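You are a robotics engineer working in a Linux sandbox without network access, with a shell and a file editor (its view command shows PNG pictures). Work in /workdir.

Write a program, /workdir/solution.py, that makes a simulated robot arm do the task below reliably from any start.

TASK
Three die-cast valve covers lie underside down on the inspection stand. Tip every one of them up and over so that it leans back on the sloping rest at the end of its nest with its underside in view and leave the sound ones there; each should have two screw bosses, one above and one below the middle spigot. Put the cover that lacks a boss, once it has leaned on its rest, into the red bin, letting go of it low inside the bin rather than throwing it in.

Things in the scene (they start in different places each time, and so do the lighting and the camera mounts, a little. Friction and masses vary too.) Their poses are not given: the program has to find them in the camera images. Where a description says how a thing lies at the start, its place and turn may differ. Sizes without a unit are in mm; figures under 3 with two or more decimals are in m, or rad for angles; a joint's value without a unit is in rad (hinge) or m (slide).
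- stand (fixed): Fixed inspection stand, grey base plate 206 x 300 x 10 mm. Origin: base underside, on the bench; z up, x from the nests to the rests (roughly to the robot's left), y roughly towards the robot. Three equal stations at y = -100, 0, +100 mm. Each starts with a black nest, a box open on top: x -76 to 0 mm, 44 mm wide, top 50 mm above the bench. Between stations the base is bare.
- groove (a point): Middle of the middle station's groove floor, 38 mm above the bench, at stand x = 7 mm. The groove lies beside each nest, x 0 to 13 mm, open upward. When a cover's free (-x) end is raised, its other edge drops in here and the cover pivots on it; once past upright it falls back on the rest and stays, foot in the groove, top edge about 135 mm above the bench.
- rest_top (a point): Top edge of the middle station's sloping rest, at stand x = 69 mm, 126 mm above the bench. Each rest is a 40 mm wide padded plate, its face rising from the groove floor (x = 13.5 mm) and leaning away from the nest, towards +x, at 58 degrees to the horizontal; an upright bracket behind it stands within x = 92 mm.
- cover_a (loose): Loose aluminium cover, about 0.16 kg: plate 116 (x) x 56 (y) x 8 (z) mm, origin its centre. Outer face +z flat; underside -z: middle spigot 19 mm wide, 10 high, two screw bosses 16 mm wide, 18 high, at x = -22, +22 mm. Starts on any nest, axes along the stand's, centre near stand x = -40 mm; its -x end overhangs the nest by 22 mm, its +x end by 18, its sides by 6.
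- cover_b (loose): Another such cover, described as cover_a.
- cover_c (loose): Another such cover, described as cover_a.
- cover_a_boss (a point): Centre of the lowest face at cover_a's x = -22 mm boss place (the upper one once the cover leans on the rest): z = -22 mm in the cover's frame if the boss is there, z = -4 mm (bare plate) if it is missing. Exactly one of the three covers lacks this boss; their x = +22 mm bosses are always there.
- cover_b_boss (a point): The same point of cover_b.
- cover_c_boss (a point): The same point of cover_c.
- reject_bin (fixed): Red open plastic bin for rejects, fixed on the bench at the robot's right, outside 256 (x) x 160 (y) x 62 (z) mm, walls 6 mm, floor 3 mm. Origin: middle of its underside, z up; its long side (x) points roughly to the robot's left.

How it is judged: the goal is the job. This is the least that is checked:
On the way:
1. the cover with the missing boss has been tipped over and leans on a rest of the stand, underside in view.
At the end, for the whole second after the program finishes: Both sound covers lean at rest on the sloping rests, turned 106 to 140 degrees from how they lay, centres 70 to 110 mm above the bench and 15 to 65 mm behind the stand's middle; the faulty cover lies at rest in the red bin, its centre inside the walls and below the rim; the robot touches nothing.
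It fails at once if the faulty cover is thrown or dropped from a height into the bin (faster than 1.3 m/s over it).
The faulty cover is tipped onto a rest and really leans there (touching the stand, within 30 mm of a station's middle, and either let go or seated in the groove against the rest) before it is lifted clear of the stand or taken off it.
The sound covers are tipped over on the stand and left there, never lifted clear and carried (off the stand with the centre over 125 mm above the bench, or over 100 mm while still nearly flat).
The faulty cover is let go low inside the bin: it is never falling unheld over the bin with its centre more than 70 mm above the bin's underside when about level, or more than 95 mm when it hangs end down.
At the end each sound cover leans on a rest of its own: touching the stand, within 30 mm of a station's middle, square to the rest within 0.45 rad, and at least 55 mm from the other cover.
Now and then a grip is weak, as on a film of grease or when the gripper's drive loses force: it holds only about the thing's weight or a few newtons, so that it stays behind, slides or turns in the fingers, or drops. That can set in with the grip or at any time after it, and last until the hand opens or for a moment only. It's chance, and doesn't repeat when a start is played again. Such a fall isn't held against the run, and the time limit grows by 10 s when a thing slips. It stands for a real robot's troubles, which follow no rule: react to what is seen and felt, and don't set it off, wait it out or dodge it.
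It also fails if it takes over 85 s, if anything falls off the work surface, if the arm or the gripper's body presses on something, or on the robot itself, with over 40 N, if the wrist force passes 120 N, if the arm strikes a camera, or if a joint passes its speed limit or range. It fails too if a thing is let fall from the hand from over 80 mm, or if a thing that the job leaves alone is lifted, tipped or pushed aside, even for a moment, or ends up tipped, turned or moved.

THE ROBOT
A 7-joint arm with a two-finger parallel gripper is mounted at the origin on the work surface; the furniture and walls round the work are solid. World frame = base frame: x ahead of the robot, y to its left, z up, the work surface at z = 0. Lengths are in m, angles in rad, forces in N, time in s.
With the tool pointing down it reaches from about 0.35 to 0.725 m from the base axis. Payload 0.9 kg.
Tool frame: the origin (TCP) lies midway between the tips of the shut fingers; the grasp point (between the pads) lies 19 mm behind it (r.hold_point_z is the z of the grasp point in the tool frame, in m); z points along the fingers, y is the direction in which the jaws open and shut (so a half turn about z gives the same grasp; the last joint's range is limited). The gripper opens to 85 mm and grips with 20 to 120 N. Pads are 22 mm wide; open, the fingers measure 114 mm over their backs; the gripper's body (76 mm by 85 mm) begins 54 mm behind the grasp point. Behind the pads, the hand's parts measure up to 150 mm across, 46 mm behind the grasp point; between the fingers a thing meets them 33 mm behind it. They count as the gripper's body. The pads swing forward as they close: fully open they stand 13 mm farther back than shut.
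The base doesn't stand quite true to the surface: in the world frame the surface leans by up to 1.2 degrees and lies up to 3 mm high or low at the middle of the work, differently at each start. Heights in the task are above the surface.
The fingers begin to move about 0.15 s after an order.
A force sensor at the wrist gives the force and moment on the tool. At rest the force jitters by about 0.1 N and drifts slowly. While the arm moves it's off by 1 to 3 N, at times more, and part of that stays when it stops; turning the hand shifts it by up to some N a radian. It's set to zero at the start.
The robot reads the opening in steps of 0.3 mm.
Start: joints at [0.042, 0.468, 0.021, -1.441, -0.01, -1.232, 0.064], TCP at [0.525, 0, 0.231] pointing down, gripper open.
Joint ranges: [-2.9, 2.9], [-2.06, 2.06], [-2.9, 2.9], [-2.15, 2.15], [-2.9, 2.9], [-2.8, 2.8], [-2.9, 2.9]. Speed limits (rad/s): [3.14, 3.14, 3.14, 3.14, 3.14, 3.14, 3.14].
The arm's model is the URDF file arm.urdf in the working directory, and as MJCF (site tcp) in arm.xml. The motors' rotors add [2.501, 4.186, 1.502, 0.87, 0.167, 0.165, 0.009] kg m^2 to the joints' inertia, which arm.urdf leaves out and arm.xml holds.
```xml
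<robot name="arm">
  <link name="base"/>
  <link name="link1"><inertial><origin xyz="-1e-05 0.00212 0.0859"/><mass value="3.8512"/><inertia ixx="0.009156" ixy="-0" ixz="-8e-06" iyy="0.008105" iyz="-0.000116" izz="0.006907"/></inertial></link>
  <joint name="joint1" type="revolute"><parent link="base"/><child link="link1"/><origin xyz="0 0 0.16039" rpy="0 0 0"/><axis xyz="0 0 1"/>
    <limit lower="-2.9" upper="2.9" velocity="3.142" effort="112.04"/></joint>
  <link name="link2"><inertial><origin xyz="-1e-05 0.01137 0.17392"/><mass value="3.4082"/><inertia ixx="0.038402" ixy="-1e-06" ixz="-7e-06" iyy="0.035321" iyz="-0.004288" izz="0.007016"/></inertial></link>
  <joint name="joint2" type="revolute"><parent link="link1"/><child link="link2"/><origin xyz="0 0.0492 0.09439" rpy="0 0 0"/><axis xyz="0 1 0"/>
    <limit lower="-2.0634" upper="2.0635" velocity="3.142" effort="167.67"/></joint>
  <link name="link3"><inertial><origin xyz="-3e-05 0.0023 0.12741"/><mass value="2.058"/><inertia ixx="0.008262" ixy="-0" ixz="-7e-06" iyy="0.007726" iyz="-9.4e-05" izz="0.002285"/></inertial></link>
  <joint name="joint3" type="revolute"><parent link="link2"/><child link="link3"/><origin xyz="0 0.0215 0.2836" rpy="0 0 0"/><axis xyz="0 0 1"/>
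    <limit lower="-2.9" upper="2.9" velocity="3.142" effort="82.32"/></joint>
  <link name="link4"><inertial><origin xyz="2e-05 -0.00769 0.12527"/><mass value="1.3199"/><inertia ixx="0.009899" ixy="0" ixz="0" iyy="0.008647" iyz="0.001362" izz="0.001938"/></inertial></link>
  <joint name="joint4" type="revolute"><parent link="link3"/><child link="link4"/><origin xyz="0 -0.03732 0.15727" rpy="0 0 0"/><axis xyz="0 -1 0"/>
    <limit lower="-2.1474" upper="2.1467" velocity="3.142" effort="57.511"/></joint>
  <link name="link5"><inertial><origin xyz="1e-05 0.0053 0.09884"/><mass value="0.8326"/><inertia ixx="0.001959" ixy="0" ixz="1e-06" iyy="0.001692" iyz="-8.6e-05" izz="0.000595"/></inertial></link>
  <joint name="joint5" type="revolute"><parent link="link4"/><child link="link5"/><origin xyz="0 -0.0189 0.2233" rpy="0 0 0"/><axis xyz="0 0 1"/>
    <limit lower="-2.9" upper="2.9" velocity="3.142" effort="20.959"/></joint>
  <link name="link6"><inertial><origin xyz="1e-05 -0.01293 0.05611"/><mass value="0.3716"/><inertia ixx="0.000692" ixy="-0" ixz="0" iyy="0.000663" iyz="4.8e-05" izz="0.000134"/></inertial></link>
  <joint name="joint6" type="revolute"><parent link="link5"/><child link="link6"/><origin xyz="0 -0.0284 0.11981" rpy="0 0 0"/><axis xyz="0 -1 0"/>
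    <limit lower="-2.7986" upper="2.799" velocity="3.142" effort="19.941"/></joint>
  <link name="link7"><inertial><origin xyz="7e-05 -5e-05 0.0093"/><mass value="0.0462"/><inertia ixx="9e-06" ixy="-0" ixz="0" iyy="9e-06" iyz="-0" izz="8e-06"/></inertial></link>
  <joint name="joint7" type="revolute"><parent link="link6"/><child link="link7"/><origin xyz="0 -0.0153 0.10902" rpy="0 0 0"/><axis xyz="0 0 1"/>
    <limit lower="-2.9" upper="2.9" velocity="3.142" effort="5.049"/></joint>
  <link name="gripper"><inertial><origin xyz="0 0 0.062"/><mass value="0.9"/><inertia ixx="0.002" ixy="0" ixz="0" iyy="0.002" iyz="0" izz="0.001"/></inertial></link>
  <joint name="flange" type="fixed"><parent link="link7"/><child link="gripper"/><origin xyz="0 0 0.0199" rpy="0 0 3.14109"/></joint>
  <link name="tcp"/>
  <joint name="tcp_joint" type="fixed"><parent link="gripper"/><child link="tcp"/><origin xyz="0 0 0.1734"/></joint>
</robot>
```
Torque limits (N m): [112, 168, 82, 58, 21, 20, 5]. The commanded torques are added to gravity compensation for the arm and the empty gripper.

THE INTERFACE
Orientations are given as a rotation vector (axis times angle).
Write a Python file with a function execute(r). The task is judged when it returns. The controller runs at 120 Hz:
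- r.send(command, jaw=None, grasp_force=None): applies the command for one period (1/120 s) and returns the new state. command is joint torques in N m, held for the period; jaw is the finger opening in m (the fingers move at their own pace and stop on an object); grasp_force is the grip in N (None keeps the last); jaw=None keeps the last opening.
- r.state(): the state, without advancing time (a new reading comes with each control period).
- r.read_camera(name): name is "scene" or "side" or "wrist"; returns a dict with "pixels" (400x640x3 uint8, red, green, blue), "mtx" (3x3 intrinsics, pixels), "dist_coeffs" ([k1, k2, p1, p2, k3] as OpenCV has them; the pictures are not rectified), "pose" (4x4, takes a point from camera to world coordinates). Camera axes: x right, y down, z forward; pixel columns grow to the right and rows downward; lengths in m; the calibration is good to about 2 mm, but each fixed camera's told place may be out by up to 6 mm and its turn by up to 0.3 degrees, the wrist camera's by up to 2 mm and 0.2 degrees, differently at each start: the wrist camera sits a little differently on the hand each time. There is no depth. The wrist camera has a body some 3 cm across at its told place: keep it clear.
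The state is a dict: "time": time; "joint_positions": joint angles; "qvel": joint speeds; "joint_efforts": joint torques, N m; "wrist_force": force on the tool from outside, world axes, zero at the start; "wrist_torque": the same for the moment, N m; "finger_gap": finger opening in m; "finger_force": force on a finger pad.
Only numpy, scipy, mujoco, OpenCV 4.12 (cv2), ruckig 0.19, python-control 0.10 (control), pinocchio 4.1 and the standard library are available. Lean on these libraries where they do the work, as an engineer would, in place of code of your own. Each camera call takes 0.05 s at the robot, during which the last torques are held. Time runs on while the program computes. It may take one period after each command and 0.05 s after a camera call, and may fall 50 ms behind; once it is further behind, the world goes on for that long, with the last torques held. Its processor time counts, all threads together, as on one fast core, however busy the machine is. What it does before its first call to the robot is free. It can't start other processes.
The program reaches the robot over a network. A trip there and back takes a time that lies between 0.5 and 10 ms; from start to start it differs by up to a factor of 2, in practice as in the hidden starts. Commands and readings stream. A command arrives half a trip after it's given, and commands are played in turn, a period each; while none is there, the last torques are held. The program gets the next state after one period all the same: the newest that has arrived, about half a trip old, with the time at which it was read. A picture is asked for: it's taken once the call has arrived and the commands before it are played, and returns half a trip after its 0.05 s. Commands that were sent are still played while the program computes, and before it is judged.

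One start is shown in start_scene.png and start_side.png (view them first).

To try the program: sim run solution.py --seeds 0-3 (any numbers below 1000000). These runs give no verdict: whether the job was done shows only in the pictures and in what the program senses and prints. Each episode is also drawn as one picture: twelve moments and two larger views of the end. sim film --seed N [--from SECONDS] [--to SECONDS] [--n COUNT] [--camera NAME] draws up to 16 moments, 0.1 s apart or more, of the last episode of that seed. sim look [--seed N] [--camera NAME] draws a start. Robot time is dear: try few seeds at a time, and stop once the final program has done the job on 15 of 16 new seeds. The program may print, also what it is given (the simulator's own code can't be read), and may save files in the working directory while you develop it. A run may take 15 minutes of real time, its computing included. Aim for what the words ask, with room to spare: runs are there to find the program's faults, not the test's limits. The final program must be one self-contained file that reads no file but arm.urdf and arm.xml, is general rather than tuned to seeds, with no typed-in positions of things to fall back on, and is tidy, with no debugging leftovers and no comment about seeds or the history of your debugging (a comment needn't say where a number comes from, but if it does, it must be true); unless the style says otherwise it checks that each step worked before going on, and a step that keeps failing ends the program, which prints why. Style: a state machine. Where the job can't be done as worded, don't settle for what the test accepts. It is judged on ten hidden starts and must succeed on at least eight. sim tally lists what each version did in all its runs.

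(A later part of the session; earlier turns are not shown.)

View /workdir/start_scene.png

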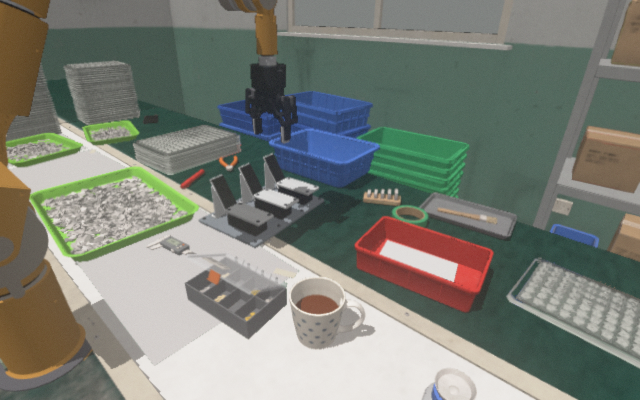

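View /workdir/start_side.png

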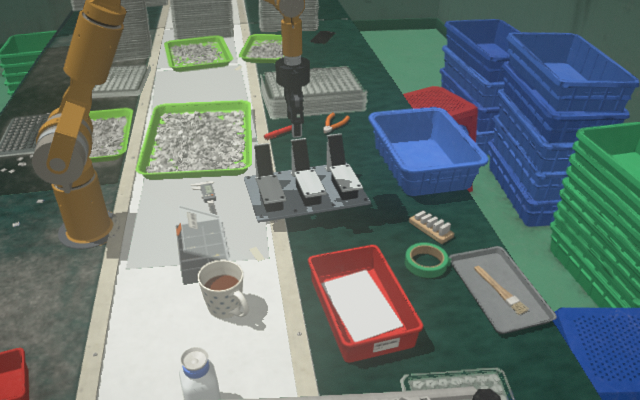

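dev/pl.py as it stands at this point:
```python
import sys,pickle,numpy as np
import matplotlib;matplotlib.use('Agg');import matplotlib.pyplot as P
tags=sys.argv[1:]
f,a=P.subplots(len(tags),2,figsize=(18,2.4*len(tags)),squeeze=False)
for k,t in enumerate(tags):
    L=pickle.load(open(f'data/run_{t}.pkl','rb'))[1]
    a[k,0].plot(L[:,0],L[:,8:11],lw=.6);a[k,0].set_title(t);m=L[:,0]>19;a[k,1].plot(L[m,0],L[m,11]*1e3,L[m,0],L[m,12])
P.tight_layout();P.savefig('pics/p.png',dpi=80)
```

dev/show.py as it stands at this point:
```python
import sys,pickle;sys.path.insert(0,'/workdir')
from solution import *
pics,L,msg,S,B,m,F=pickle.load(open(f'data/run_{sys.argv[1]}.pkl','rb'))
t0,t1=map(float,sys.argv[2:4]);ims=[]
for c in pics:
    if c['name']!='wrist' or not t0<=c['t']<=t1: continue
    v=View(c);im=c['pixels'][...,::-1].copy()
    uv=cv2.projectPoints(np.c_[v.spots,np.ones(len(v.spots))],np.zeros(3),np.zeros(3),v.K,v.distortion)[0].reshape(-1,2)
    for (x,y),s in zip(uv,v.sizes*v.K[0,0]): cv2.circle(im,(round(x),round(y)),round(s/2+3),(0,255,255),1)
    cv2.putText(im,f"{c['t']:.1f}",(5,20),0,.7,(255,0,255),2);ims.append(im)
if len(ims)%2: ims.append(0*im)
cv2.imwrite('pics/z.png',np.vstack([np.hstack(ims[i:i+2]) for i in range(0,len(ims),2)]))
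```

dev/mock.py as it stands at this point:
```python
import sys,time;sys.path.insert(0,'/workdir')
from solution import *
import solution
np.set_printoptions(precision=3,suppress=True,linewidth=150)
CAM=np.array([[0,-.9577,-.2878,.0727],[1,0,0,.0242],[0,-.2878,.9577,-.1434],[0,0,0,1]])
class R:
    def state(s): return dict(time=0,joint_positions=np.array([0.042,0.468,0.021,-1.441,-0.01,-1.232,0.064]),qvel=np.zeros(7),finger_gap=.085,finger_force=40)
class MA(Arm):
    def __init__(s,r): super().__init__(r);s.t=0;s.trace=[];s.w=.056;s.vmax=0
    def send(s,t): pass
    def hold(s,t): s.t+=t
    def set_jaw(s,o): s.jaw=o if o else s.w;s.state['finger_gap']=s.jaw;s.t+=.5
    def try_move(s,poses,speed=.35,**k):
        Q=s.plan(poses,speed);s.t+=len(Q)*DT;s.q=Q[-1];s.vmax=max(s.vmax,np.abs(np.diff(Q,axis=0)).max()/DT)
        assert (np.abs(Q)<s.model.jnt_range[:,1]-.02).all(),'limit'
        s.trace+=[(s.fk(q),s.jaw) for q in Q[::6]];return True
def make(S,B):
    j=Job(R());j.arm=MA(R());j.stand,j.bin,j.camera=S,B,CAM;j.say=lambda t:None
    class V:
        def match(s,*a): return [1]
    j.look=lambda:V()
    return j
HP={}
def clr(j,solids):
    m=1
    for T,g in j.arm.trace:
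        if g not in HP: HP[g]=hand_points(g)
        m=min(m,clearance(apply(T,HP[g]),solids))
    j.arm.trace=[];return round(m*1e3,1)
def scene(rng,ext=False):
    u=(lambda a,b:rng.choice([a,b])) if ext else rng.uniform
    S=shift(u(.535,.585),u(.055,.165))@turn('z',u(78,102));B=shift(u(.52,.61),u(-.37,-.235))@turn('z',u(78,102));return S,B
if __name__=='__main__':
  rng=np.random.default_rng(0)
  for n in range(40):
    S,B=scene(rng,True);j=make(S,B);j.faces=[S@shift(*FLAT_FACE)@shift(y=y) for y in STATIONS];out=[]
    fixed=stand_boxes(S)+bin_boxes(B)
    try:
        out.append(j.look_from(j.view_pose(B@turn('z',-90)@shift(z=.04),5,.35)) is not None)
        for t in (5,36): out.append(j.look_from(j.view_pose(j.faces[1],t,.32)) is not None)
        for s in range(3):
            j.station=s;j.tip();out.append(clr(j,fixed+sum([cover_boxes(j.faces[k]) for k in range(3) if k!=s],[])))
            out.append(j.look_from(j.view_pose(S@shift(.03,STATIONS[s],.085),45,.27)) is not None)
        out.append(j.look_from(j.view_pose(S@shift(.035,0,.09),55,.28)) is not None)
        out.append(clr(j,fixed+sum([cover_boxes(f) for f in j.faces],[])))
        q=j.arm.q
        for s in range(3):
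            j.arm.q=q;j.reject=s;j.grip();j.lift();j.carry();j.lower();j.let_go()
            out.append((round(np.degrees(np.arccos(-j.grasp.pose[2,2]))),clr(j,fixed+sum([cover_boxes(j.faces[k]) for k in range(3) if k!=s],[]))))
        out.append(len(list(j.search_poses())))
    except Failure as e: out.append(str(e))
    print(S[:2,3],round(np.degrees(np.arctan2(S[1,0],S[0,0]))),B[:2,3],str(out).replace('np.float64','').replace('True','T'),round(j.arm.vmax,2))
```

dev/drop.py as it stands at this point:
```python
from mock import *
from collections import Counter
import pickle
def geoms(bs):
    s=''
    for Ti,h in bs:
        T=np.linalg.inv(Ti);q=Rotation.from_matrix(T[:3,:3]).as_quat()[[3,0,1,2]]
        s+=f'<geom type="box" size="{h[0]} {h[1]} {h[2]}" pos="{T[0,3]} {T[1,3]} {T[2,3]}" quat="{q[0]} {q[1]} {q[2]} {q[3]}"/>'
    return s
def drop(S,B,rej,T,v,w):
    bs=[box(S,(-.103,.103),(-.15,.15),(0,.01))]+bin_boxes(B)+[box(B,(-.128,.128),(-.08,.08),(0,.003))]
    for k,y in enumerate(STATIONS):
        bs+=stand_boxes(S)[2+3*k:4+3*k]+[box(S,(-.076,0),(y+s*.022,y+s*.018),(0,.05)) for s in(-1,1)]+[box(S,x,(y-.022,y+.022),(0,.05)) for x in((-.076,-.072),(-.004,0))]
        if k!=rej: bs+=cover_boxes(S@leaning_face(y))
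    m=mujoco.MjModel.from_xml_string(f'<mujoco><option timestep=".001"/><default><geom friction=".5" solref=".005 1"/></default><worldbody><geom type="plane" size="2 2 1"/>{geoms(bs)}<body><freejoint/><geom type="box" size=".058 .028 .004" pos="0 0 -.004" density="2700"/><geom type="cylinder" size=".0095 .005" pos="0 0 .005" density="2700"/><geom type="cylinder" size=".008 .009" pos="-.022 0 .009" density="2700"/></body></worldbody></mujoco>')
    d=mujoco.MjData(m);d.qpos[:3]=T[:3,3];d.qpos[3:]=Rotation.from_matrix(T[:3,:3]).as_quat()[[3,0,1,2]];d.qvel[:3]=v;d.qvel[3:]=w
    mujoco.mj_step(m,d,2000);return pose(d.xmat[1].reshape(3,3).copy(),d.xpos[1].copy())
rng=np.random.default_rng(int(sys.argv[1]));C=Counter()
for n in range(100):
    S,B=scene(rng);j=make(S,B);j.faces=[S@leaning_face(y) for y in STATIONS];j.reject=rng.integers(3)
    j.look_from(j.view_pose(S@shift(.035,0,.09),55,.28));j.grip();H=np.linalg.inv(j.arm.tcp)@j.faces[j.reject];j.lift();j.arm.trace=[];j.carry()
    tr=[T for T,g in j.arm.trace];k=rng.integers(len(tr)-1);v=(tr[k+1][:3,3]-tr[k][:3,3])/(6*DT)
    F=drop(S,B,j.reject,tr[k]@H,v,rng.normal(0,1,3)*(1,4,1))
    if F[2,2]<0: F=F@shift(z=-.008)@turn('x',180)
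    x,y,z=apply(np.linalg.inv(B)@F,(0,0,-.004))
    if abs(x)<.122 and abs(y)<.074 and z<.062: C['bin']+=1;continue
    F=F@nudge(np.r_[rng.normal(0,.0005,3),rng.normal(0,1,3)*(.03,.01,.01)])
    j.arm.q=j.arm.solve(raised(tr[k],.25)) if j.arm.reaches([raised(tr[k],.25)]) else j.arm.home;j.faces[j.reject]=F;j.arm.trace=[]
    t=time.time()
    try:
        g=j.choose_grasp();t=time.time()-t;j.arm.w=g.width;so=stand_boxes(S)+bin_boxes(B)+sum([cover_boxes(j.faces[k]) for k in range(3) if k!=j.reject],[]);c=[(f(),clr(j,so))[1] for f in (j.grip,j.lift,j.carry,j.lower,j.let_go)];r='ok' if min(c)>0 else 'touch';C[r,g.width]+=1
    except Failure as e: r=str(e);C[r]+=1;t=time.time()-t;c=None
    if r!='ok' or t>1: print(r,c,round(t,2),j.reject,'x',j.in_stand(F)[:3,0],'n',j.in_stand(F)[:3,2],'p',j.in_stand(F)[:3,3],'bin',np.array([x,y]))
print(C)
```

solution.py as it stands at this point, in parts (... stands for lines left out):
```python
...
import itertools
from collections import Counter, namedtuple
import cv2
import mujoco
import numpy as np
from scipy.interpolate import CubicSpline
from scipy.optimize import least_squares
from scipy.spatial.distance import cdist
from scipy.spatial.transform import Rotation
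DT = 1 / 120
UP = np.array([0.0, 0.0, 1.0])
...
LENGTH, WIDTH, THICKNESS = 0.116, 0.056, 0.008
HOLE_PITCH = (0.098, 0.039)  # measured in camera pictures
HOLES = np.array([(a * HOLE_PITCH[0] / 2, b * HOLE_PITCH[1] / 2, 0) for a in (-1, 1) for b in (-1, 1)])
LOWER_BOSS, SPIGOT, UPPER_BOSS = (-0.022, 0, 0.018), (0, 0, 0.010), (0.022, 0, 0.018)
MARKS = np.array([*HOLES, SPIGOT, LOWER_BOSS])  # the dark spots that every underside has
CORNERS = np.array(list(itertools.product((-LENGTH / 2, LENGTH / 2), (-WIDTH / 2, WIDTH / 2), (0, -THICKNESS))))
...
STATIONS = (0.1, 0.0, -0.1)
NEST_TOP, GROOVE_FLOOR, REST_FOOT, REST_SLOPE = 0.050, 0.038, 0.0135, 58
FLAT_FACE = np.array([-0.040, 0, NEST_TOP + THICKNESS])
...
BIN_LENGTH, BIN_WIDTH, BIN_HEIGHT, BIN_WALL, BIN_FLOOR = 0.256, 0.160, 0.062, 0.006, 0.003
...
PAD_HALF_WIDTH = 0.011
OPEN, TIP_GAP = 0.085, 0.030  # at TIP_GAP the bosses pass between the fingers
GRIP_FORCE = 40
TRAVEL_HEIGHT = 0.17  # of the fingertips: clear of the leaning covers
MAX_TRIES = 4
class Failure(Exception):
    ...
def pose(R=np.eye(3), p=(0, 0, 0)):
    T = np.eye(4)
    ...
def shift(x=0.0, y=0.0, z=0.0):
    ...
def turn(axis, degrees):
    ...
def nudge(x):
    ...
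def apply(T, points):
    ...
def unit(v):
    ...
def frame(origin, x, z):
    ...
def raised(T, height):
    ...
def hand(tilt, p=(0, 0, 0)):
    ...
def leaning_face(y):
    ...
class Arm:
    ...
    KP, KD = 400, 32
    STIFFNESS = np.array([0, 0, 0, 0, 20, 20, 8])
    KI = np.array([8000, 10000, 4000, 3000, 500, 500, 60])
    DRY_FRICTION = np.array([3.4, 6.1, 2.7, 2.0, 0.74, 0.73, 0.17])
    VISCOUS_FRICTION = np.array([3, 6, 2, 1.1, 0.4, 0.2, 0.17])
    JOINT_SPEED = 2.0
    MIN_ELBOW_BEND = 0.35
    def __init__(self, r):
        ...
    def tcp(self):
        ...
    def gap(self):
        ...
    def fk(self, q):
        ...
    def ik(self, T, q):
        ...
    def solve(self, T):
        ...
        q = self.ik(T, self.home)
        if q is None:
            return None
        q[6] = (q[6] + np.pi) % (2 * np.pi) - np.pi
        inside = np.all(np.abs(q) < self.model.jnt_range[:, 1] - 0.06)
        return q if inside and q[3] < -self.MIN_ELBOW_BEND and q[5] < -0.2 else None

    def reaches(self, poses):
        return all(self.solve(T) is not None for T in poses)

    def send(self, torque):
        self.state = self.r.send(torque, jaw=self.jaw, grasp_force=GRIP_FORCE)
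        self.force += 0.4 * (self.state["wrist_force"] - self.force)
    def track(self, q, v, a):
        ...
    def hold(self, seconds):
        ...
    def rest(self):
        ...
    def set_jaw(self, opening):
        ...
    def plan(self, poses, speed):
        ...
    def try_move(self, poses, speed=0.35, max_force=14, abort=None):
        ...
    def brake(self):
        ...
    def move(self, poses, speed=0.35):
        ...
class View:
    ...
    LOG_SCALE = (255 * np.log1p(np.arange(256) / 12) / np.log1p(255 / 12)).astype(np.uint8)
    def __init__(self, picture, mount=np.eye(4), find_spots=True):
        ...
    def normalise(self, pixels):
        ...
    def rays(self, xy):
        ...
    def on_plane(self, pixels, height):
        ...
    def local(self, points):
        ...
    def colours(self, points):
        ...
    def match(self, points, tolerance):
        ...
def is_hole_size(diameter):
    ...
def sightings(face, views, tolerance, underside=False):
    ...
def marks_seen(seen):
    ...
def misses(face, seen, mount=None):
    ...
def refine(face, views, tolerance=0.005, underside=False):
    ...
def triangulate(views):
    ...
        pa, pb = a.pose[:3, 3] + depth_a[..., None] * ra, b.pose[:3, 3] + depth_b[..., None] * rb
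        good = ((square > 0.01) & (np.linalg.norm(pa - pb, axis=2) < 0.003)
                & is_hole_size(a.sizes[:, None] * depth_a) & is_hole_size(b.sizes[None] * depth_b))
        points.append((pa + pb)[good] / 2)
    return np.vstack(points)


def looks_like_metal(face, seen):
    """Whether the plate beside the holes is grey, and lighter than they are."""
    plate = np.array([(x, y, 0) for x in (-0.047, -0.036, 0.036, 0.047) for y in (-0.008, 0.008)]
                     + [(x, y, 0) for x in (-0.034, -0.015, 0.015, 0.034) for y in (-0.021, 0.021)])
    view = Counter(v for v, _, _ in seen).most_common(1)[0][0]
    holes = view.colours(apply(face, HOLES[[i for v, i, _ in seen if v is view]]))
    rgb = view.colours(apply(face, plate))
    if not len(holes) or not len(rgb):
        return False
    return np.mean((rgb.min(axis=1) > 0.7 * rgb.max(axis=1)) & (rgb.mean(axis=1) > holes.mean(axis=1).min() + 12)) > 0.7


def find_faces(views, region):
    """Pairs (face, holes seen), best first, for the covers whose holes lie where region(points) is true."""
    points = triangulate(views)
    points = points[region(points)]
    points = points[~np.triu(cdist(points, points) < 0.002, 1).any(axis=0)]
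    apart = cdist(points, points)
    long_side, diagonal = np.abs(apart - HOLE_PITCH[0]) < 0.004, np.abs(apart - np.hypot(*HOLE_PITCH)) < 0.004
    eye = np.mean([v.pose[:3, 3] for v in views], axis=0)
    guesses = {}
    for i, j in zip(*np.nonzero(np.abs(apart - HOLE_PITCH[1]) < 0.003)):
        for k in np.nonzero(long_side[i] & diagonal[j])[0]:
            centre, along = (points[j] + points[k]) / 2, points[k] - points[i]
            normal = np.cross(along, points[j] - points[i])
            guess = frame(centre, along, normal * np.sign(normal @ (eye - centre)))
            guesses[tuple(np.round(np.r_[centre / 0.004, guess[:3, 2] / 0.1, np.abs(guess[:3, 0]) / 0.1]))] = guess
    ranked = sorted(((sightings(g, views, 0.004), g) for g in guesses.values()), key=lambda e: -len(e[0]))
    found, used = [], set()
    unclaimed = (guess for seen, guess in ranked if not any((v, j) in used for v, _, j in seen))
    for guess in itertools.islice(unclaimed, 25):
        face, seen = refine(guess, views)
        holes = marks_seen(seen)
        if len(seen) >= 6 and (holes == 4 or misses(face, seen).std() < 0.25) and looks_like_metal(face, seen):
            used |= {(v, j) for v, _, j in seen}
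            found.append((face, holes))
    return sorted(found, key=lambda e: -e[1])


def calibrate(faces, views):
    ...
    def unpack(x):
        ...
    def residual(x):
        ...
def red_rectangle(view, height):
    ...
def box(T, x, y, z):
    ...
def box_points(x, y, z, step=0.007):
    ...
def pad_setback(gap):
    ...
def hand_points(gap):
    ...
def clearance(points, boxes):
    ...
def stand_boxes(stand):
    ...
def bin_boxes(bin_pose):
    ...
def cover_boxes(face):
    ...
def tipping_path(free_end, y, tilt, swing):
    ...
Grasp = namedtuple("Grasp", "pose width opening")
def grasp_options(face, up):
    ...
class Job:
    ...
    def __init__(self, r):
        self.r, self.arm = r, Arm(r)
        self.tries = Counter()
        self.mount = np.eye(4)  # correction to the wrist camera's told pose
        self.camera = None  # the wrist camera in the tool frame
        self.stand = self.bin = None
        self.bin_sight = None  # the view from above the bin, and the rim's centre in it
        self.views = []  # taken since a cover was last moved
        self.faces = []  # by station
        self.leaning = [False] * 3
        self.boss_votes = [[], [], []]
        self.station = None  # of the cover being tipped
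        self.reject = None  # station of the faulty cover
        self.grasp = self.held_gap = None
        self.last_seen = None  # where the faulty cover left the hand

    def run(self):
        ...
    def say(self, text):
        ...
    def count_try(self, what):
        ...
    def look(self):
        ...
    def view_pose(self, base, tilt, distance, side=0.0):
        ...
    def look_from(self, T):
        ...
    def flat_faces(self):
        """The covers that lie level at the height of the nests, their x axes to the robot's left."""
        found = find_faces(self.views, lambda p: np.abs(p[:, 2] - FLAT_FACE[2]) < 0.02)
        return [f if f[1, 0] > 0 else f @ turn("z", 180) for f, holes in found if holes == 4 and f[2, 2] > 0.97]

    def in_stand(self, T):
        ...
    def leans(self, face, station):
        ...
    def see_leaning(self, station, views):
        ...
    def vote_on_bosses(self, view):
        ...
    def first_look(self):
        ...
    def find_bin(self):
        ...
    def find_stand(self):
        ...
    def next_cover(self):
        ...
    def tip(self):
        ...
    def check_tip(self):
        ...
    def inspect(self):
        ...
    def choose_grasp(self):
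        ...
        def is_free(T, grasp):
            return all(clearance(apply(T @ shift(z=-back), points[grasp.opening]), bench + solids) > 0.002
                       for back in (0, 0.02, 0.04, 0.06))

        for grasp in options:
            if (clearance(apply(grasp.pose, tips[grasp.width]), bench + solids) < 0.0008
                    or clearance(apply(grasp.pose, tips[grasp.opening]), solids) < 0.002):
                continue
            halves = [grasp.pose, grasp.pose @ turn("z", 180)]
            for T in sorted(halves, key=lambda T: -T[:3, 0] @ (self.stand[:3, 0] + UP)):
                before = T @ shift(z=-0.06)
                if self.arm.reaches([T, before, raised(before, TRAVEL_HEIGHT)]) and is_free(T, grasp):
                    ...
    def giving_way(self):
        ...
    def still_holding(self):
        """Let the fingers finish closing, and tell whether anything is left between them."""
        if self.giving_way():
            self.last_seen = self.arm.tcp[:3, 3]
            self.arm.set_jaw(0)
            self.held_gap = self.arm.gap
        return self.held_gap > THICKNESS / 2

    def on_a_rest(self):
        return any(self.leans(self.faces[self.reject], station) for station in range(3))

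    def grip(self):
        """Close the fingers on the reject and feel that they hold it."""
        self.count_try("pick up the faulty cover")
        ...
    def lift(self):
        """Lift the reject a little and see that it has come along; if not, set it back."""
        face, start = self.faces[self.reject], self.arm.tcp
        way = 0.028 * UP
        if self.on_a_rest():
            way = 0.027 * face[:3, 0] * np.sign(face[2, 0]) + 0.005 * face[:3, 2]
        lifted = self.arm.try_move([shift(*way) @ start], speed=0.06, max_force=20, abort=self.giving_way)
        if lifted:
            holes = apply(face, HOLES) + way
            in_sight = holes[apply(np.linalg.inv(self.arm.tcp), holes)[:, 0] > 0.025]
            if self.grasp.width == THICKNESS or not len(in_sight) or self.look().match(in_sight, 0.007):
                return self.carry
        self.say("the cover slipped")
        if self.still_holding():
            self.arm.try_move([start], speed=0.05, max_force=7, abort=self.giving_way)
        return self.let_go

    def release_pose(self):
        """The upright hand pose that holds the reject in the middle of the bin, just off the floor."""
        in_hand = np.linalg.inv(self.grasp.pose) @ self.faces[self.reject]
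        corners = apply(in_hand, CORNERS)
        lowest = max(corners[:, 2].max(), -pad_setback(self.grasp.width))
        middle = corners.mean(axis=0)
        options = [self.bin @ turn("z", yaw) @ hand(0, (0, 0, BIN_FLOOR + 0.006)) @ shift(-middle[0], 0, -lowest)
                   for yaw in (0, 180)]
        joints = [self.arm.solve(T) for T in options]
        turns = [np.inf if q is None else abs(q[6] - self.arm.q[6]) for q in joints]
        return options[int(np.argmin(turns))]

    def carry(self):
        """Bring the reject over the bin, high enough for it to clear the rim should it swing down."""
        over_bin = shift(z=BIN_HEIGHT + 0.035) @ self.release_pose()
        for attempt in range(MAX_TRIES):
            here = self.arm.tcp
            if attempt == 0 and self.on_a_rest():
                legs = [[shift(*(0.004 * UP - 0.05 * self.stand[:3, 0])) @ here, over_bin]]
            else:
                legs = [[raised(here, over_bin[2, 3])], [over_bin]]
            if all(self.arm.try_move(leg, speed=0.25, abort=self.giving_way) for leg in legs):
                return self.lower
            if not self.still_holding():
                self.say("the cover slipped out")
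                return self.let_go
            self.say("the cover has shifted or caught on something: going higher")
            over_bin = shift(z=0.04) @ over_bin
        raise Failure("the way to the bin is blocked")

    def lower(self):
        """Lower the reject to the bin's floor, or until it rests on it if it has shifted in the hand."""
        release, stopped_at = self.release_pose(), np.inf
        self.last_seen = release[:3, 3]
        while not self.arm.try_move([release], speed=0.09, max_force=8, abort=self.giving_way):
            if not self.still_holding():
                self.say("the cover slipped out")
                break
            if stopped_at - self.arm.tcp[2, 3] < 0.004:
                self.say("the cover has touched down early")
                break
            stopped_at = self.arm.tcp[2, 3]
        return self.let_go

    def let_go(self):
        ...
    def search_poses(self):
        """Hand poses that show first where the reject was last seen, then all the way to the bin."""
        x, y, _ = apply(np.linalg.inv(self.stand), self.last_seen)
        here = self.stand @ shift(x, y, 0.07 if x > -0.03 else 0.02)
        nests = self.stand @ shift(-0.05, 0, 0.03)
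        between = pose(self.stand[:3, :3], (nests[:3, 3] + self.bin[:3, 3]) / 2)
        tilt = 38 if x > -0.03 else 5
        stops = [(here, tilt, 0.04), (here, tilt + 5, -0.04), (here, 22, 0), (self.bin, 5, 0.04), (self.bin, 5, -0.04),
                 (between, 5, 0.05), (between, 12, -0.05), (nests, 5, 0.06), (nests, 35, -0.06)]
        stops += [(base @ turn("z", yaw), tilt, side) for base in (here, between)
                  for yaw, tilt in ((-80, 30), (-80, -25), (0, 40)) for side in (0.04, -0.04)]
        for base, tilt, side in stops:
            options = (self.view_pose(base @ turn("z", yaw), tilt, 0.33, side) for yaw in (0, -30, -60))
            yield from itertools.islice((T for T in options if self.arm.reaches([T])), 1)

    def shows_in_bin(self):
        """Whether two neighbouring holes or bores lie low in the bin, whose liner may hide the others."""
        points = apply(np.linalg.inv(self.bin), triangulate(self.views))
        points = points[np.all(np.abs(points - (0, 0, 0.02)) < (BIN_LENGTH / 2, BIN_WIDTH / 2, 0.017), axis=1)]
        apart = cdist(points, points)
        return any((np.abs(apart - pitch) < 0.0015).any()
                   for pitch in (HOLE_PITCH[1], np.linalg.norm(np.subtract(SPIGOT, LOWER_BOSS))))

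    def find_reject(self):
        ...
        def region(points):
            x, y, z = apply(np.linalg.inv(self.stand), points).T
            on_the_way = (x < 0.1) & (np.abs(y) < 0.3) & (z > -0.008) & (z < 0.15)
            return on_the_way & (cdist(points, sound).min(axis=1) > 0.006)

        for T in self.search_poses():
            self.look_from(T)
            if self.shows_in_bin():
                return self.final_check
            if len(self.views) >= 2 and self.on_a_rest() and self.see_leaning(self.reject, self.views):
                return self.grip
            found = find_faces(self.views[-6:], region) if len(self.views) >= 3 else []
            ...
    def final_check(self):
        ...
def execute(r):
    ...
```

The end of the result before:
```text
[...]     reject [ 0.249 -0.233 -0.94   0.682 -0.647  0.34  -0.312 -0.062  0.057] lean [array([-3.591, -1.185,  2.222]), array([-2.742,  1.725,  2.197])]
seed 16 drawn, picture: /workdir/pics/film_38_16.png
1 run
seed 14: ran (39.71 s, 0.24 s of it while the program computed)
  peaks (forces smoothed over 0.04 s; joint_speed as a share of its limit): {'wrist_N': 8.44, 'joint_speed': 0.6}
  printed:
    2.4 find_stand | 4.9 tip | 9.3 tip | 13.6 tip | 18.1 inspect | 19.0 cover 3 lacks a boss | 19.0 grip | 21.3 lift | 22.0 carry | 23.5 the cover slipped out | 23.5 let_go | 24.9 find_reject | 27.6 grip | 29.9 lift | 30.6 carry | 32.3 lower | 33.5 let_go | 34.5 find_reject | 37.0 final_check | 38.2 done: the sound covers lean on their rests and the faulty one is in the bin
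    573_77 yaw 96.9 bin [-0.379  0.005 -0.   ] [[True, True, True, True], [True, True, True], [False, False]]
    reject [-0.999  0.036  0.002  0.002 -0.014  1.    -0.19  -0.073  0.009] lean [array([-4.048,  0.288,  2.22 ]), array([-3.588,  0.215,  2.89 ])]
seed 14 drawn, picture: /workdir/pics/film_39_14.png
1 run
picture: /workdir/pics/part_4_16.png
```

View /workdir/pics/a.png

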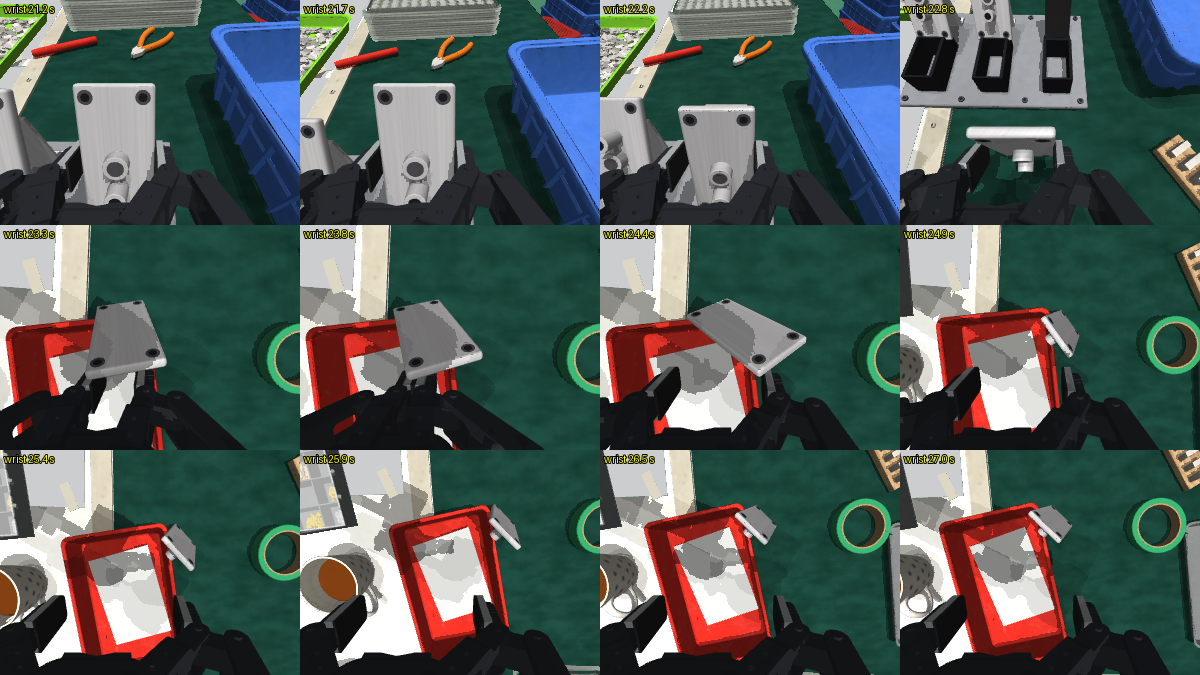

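```bash
cd /workdir; python3 - <<'E'
import pickle,numpy as np
import matplotlib;matplotlib.use('Agg');import matplotlib.pyplot as P
pics,L,*_=pickle.load(open('data/run_563_85.pkl','rb'))
f,a=P.subplots(2,1,figsize=(16,8));m=L[:,0]>20;a[0].plot(L[m,0],L[m,1:8]);a[0].legend(range(1,8));[a[0].axvline(c['t'],c='k',lw=.4) for c in pics if c['t']>20]
a[1].plot(L[m,0],L[m,8:11],L[m,0],L[m,11]*300);P.tight_layout();P.savefig('pics/p.png',dpi=80)
E
python3 dev/show.py 563_85 25 75; python3 -c "
import cv2;i=cv2.imread('pics/z.png');cv2.imwrite('pics/z.png',cv2.resize(np.hstack([i[:2000],np.vstack([i[2000:4000],np.zeros((4000-len(i[:4000]),1280,3),np.uint8)])]) if (np:=__import__('numpy')) else 0,None,fx=.7,fy=.7))"
```

View /workdir/pics/p.png

View /workdir/pics/z.png

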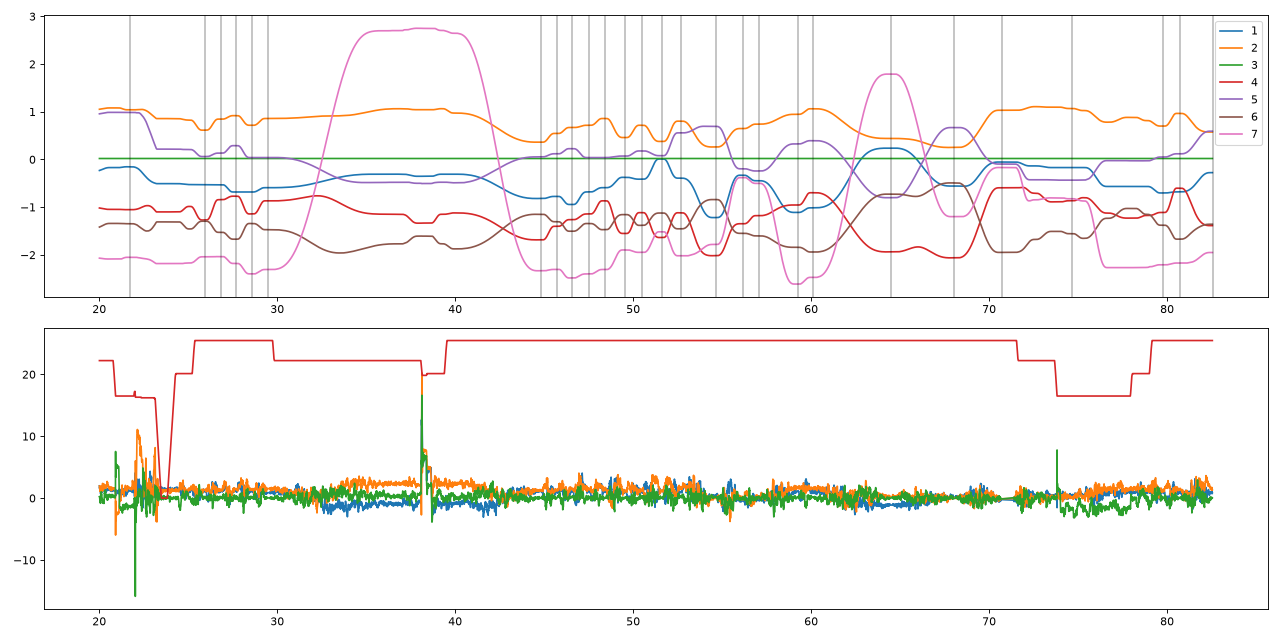

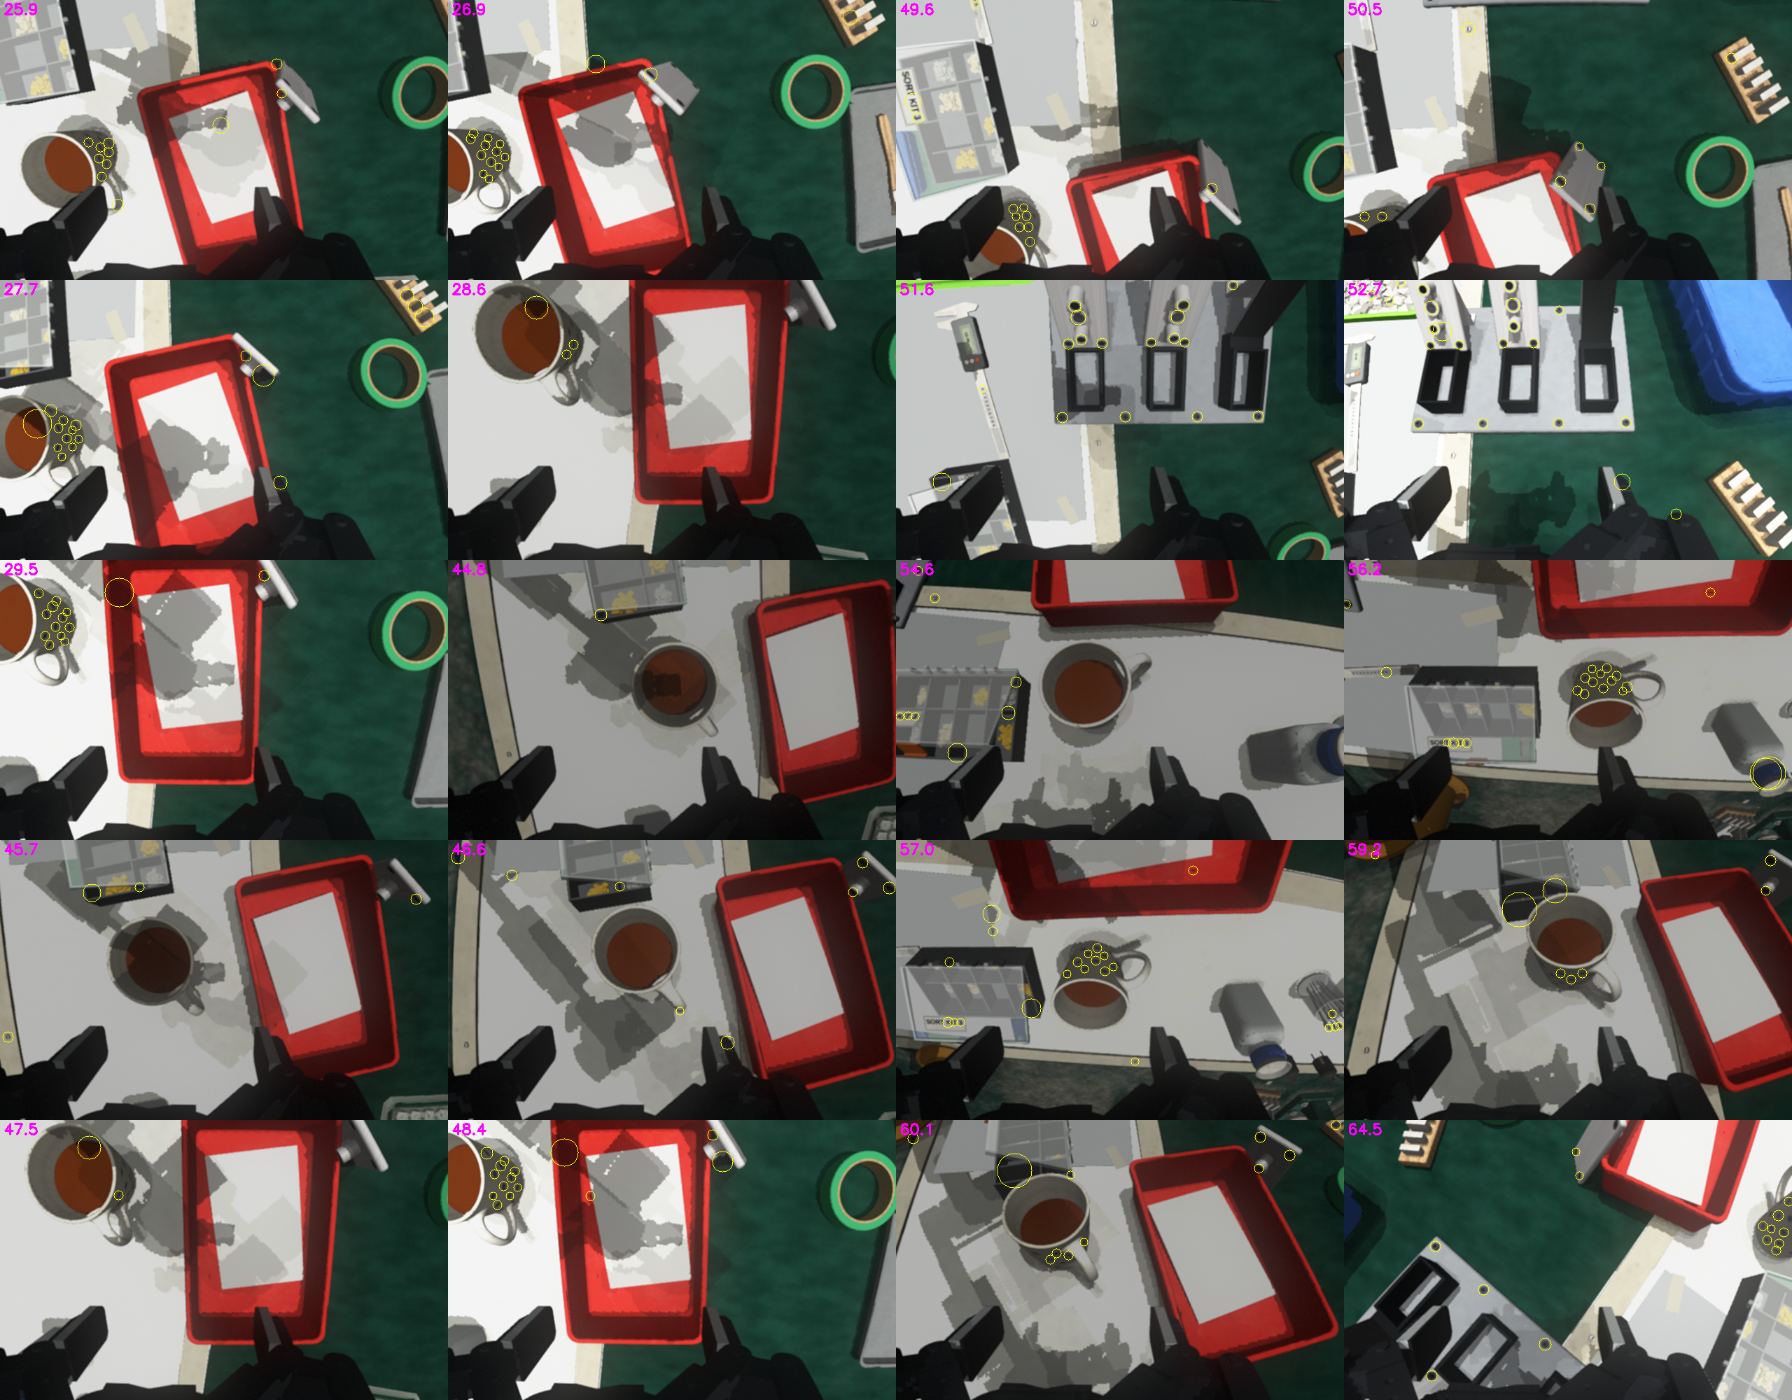

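```bash
cd /workdir; cat > dev/off8.py <<'E'
from mock import *
import pickle,glob
def extra(face,seen):
    out=[]
    for v in {v for v,_,_ in seen}:
        r=v.rays(v.spots);e=v.pose[:3,3];t=((face[:3,3]-e)@face[:3,2])/(r@face[:3,2]);p=apply(np.linalg.inv(face),e+r*t[:,None])
        out.append(int(((abs(p[:,0])<.058)&(abs(p[:,1])<.028)).sum()-sum(w is v for w,_,_ in seen)))
    return out
for fn in sorted(glob.glob('data/run_5*.pkl')):
    pics,L,msg,S,B,m,F=pickle.load(open(fn,'rb'))
    T=[(float(x.split()[0]),x.split()[1]) for x in msg]
    for (t0,n),(t1,_) in zip(T,T[1:]):
        if n!='find_reject': continue
        W=[View(c,m) for c in pics if t0<c['t']<t1+.2]
        for k in range(2,len(W)+1):
            for f,h in find_faces(W[:k],lambda p:(apply(np.linalg.inv(S),p)[:,2]>-.008)&(apply(np.linalg.inv(S),p)[:,0]<.1)):
                s=sightings(f,W[:k],.002);e=np.abs(misses(f,s))
                if np.linalg.norm((np.linalg.inv(S)@f)[[0,2],3]-(.036,.09))>.01: print(fn[9:-4],t0,k,h,len(s),(np.linalg.inv(S)@f)[:3,3],'rms %.2f med %.2f'%(np.sqrt((e**2).mean()),np.median(e)),extra(f,s),'size %.1f'%np.median([v.sizes[j]*v.local(f[None,:3,3])[0,2]*1e3 for v,_,j in s]))
E
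python3 dev/off8.py
```

```text
545_95 24.3 2 4 8 [-0.056  0.095  0.058] rms 0.03 med 0.02 [2, 2] size 8.1
550_153 24.5 2 4 8 [-0.191 -0.098  0.009] rms 0.17 med 0.09 [2, 2] size 8.5
563_85 25.1 5 4 6 [-0.395  0.174  0.055] rms 0.90 med 0.15 [3, 4, 7, 0] size 5.9
563_85 39.2 17 4 11 [-0.312 -0.062  0.057] rms 0.10 med 0.05 [0, 0, 0, 0] size 7.8
565_66 25.9 9 4 6 [-0.391  0.134  0.047] rms 0.83 med 0.35 [4, 3, 4] size 5.7
567_136 24.2 2 4 8 [0.022 0.099 0.094] rms 0.03 med 0.02 [2, 2] size 9.4
573_77 24.9 2 4 8 [-0.19  -0.073  0.009] rms 0.33 med 0.11 [2, 2] size 8.8
573_77 24.9 3 4 12 [-0.19  -0.073  0.009] rms 0.29 med 0.08 [2, 2, 2] size 8.9
```

```bash
cd /workdir; python3 - <<'E'
s=open('solution.py').read()
def rep(a,b):
    global s
    assert s.count(a)==1,a
    s=s.replace(a,b)
a=s.index("def looks_like_metal"); b=s.index("def find_faces")
s=s[:a]+'''def looks_like_cover(face, seen):
    """Whether two views show full-sized holes in a plate that is grey, light and otherwise plain."""
    clear_views = [v for v, holes in Counter(v for v, _, _ in seen).most_common() if holes >= 3]
    sizes = [v.sizes[j] * v.local(face[:3, 3])[2] for v, _, j in seen]
    if len(clear_views) < 2 or np.median(sizes) < 0.0065:
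        return False
    view = clear_views[0]
    rays, eye = view.rays(view.spots) @ face[:3, :3], apply(np.linalg.inv(face), view.pose[:3, 3])
    on_face = np.abs(eye - rays * eye[2] / rays[:, 2:])
    bores = np.hypot(np.maximum(on_face[:, 0] - 0.025, 0), on_face[:, 1]) < 0.014
    spots_on_plate = np.sum((on_face[:, 0] < LENGTH / 2) & (on_face[:, 1] < WIDTH / 2) & ~bores)
    plate = np.array([(x, y, 0) for x in (-0.047, -0.036, 0.036, 0.047) for y in (-0.008, 0.008)]
                     + [(x, y, 0) for x in (-0.034, -0.015, 0.015, 0.034) for y in (-0.021, 0.021)])
    darkest_hole = view.colours(apply(face, HOLES)).mean(axis=1).min()
    rgb = view.colours(apply(face, plate))
    grey_and_light = (rgb.min(axis=1) > 0.7 * rgb.max(axis=1)) & (rgb.mean(axis=1) > darkest_hole + 12)
    return spots_on_plate <= len(HOLES) + 2 and grey_and_light.mean() > 0.7


'''+s[b:]
rep('''def find_faces(views, region):
    """Pairs (face, holes seen), best first, for the covers whose holes lie where region(points) is true."""''','''def find_faces(views, region, max_miss=0.5):
    """Pairs (face, holes seen), best first, for the covers whose holes lie where region(points) is true.

    Four holes must fit to within max_miss pixels, three holes twice as well.
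    """''')
rep("if len(seen) >= 6 and (holes == 4 or misses(face, seen).std() < 0.25) and looks_like_metal(face, seen):",
    "if seen and misses(face, seen).std() < max_miss * (1 if holes == 4 else 0.5) and looks_like_cover(face, seen):")
rep("- FLAT_FACE[2]) < 0.02)","- FLAT_FACE[2]) < 0.02, max_miss=2)")
rep("find_faces(self.views[-6:], region)","find_faces(self.views, region)")
# least wrist turn
rep('''    def reaches(self, poses):''','''    def nearest_first(self, poses):
        """Those of the poses that the arm reaches, in the order of how far its joints must turn."""
        joints = [(self.solve(T), T) for T in poses]
        ranked = sorted(((np.abs(q - self.q).max(), T) for q, T in joints if q is not None), key=lambda e: e[0])
        return [T for _, T in ranked]

    def reaches(self, poses):''')
rep('''            halves = [grasp.pose, grasp.pose @ turn("z", 180)]
            for T in sorted(halves, key=lambda T: -T[:3, 0] @ (self.stand[:3, 0] + UP)):''','''            for T in self.arm.nearest_first([grasp.pose, grasp.pose @ turn("z", 180)]):''')
rep("self.arm.reaches([T, before, raised","self.arm.reaches([before, raised")
rep('''        options = [self.bin @ turn("z", yaw) @ hand(0, (0, 0, BIN_FLOOR + 0.006)) @ shift(-middle[0], 0, -lowest)
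                   for yaw in (0, 180)]
        joints = [self.arm.solve(T) for T in options]
        turns = [np.inf if q is None else abs(q[6] - self.arm.q[6]) for q in joints]
        return options[int(np.argmin(turns))]
''','''        over_floor = hand(0, (0, 0, BIN_FLOOR + 0.006)) @ shift(-middle[0], 0, -lowest)
        options = self.arm.nearest_first([self.bin @ turn("z", yaw) @ over_floor for yaw in (0, 180)])
        if not options:
            raise Failure("the bin is out of reach")
        return options[0]
''')
# in-hand check
rep('''    def on_a_rest(self):''','''    def sits_as_gripped(self):
        """Whether the wrist camera sees the reject's holes where the grasp put them (True if it cannot tell)."""
        holes = apply(np.linalg.inv(self.grasp.pose) @ self.faces[self.reject], HOLES)
        in_sight = apply(self.arm.tcp, holes[holes[:, 0] > 0.025])
        return self.grasp.width == THICKNESS or not len(in_sight) or bool(self.look().match(in_sight, 0.007))

    def on_a_rest(self):''')
a=s.index("        if lifted:\n"); b=s.index('        self.say("the cover slipped")')
s=s[:a]+"        if lifted and self.sits_as_gripped():\n            return self.clear_stand\n"+s[b:]
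a=s.index("    def carry(self):"); b=s.index("    def lower(self):")
s=s[:a]+'''    def clear_stand(self):
        """Take the reject up to carrying height and, if it comes from a rest, lay it level over the nest."""
        self.carry_height = self.release_pose()[2, 3] + BIN_HEIGHT + 0.04
        target = self.arm.tcp
        if self.on_a_rest():
            target = self.stand @ hand(0, (-0.05, self.in_stand(target)[1, 3], 0))
        arrived = self.arm.try_move([raised(target, self.carry_height)], speed=0.25, abort=self.giving_way)
        return self.carry if arrived and self.sits_as_gripped() else self.check_hold

    def carry(self):
        """Bring the reject over the middle of the bin."""
        legs = [raised(self.release_pose(), self.carry_height)]
        if self.arm.tcp[2, 3] < self.carry_height - 0.005:
            legs.insert(0, raised(self.arm.tcp, self.carry_height))
        arrived = all(self.arm.try_move([T], speed=0.25, abort=self.giving_way) for T in legs)
        return self.lower if arrived else self.check_hold

    def check_hold(self):
        """The reject has moved in the hand or caught on something. If it is still held, it may hang low."""
        if not self.still_holding():
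            self.say("the cover slipped out")
            return self.let_go
        self.say("the cover has shifted or caught on something: carrying it higher")
        self.count_try("carry the faulty cover to the bin")
        self.carry_height = max(self.carry_height + 0.02, self.bin[2, 3] + BIN_HEIGHT + LENGTH)
        return self.carry

'''+s[b:]
rep("self.grasp = self.held_gap = None","self.grasp = self.held_gap = self.carry_height = None")
a=s.index("        stops = [(here, tilt, 0.04)"); b=s.index("    def shows_in_bin")
s=s[:a]+'''        stops = [(here, tilt, 0.04), (here, tilt + 5, -0.04), (here, 22, 0), (self.bin, 5, 0.04), (self.bin, 5, -0.04),
                 (between, 5, -0.07), (between, 10, 0.07), (nests, 5, 0.06), (nests, 35, -0.06)]
        slanted = ((5, -0.17), (-18, -0.1), (-18, 0.1), (5, 0.17), (35, 0.1), (35, -0.1))  # for a steep cover
        stops += [(base, tilt, side) for base in (here, between) for tilt, side in slanted]
        for base, tilt, side in stops:
            options = (self.view_pose(base @ turn("z", yaw), tilt, 0.33, share * side)
                       for share in (1, 0.6) for yaw in (0, -30, -60))
            yield from itertools.islice((T for T in options if self.arm.reaches([T])), 1)

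'''+s[b:]
open('solution.py','w').write(s)
for f in ('dev/mock.py','dev/drop.py'):
    t=open(f).read().replace("j.lift();j.carry()","j.lift();j.clear_stand();j.carry()").replace("j.arm.trace=[];j.carry()","j.arm.trace=[];j.clear_stand();j.carry()").replace("(j.grip,j.lift,j.carry","(j.grip,j.lift,j.clear_stand,j.carry").replace("range(40)","range(12)")
    open(f,'w').write(t)
E
awk 'length>120' solution.py; export OMP_NUM_THREADS=1 OPENBLAS_NUM_THREADS=1; python3 dev/mock.py >/tmp/m & for i in 0 1; do python3 dev/drop.py $i >/tmp/d$i & done; python3 dev/off8.py; 
cat > dev/off9.py <<'E'
from mock import *
import pickle,glob
for fn in sorted(glob.glob('data/run_*.pkl')):
    pics=pickle.load(open(fn,'rb'))[0];W=[View(c) for c in pics if c['name']=='wrist'][:5]
    j=make(None,None);o=[]
    for k in (2,4,5): j.views=W[:k];o.append(len(j.flat_faces()))
    print(o,end=' ')
E
python3 dev/off9.py; wait; echo; cat /tmp/m /tmp/d0 /tmp/d1
```

```text
545_95 24.3 2 4 8 [-0.056  0.095  0.058] rms 0.03 med 0.02 [2, 2] size 8.1
550_153 24.5 2 4 8 [-0.191 -0.098  0.009] rms 0.17 med 0.09 [2, 2] size 8.5
563_85 39.2 17 4 11 [-0.312 -0.062  0.057] rms 0.10 med 0.05 [0, 0, 0, 0] size 7.8
567_136 24.2 2 4 8 [0.022 0.099 0.094] rms 0.03 med 0.02 [2, 2] size 9.4
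573_77 24.9 2 4 8 [-0.19  -0.073  0.009] rms 0.33 med 0.11 [2, 2] size 8.8
573_77 24.9 3 4 12 [-0.19  -0.073  0.009] rms 0.29 med 0.08 [2, 2, 2] size 8.9
[3, 3, 3] [3, 3, 3] [3, 3, 3] [2, 3, 3] [2, 3, 3] [2, 3, 3] [2, 3, 3] [2, 3, 3] [2, 3, 3] [2, 3, 3] [2, 3, 3] [2, 2, 3] [2, 3, 3] [2, 3, 3] [2, 2, 3] [2, 3, 3] [2, 3, 3] [2, 3, 3] 
[0.585 0.165] 102 [ 0.52 -0.37] [T, T, T, (11.1), T, (4.2), T, (4.2), T, T, (4.2), (58, (7.3)), (58, (7.6)), (58, (7.7)), 21] 1.94
[0.535 0.055] 78 [ 0.61  -0.235] [T, T, T, (10.7), T, (4.2), T, 'there is no room to tip cover 3'] 1.75
[0.585 0.165] 102 [ 0.61  -0.235] [T, T, T, (11.1), T, (4.2), T, (4.2), T, T, (4.2), (58, (7.3)), (58, (7.6)), (58, (7.7)), 21] 1.94
[0.585 0.165] 78 [ 0.61  -0.235] [T, T, T, (10.7), T, (4.2), T, (4.2), T, T, (4.2), (58, (7.2)), (58, (7.5)), (58, (7.7)), 21] 1.89
[0.535 0.165] 102 [ 0.52  -0.235] [T, T, T, (11.0), T, (4.2), T, (4.2), T, T, (4.2), (58, (7.2)), (58, (7.4)), (58, (7.6)), 21] 1.84
[0.585 0.055] 78 [ 0.61 -0.37] [T, T, T, (10.8), T, (4.2), T, (4.2), T, T, (4.2), (58, (7.3)), (58, (7.5)), (58, (7.6)), 20] 1.68
[0.535 0.055] 78 [ 0.52 -0.37] [T, T, T, (10.7), T, (4.2), T, (4.2), T, T, (4.2), (58, (7.3)), (58, (7.4)), (58, (7.5)), 21] 1.78
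[0.535 0.055] 78 [ 0.61  -0.235] [T, T, T, (10.7), T, (4.2), T, 'there is no room to tip cover 3'] 1.75
[0.535 0.165] 102 [ 0.52 -0.37] [T, T, T, (11.0), T, (4.2), T, (4.2), T, T, (4.2), (58, (7.2)), (58, (7.4)), (58, (7.6)), 21] 1.84
[0.585 0.165] 78 [ 0.61  -0.235] [T, T, T, (10.7), T, (4.2), T, (4.2), T, T, (4.2), (58, (7.2)), (58, (7.5)), (58, (7.7)), 21] 1.73
[0.585 0.165] 102 [ 0.52  -0.235] [T, T, T, (11.1), T, (4.2), T, (4.2), T, T, (4.2), (58, (7.3)), (58, (7.6)), (58, (7.7)), 21] 1.94
[0.585 0.165] 102 [ 0.61 -0.37] [T, T, T, (11.1), T, (4.2), T, (4.2), T, T, (4.2), (58, (7.3)), (58, (7.6)), (58, (7.7)), 20] 1.94
Counter({('ok', 0.056): 74, 'bin': 26})
Counter({('ok', 0.056): 73, 'bin': 27})
```

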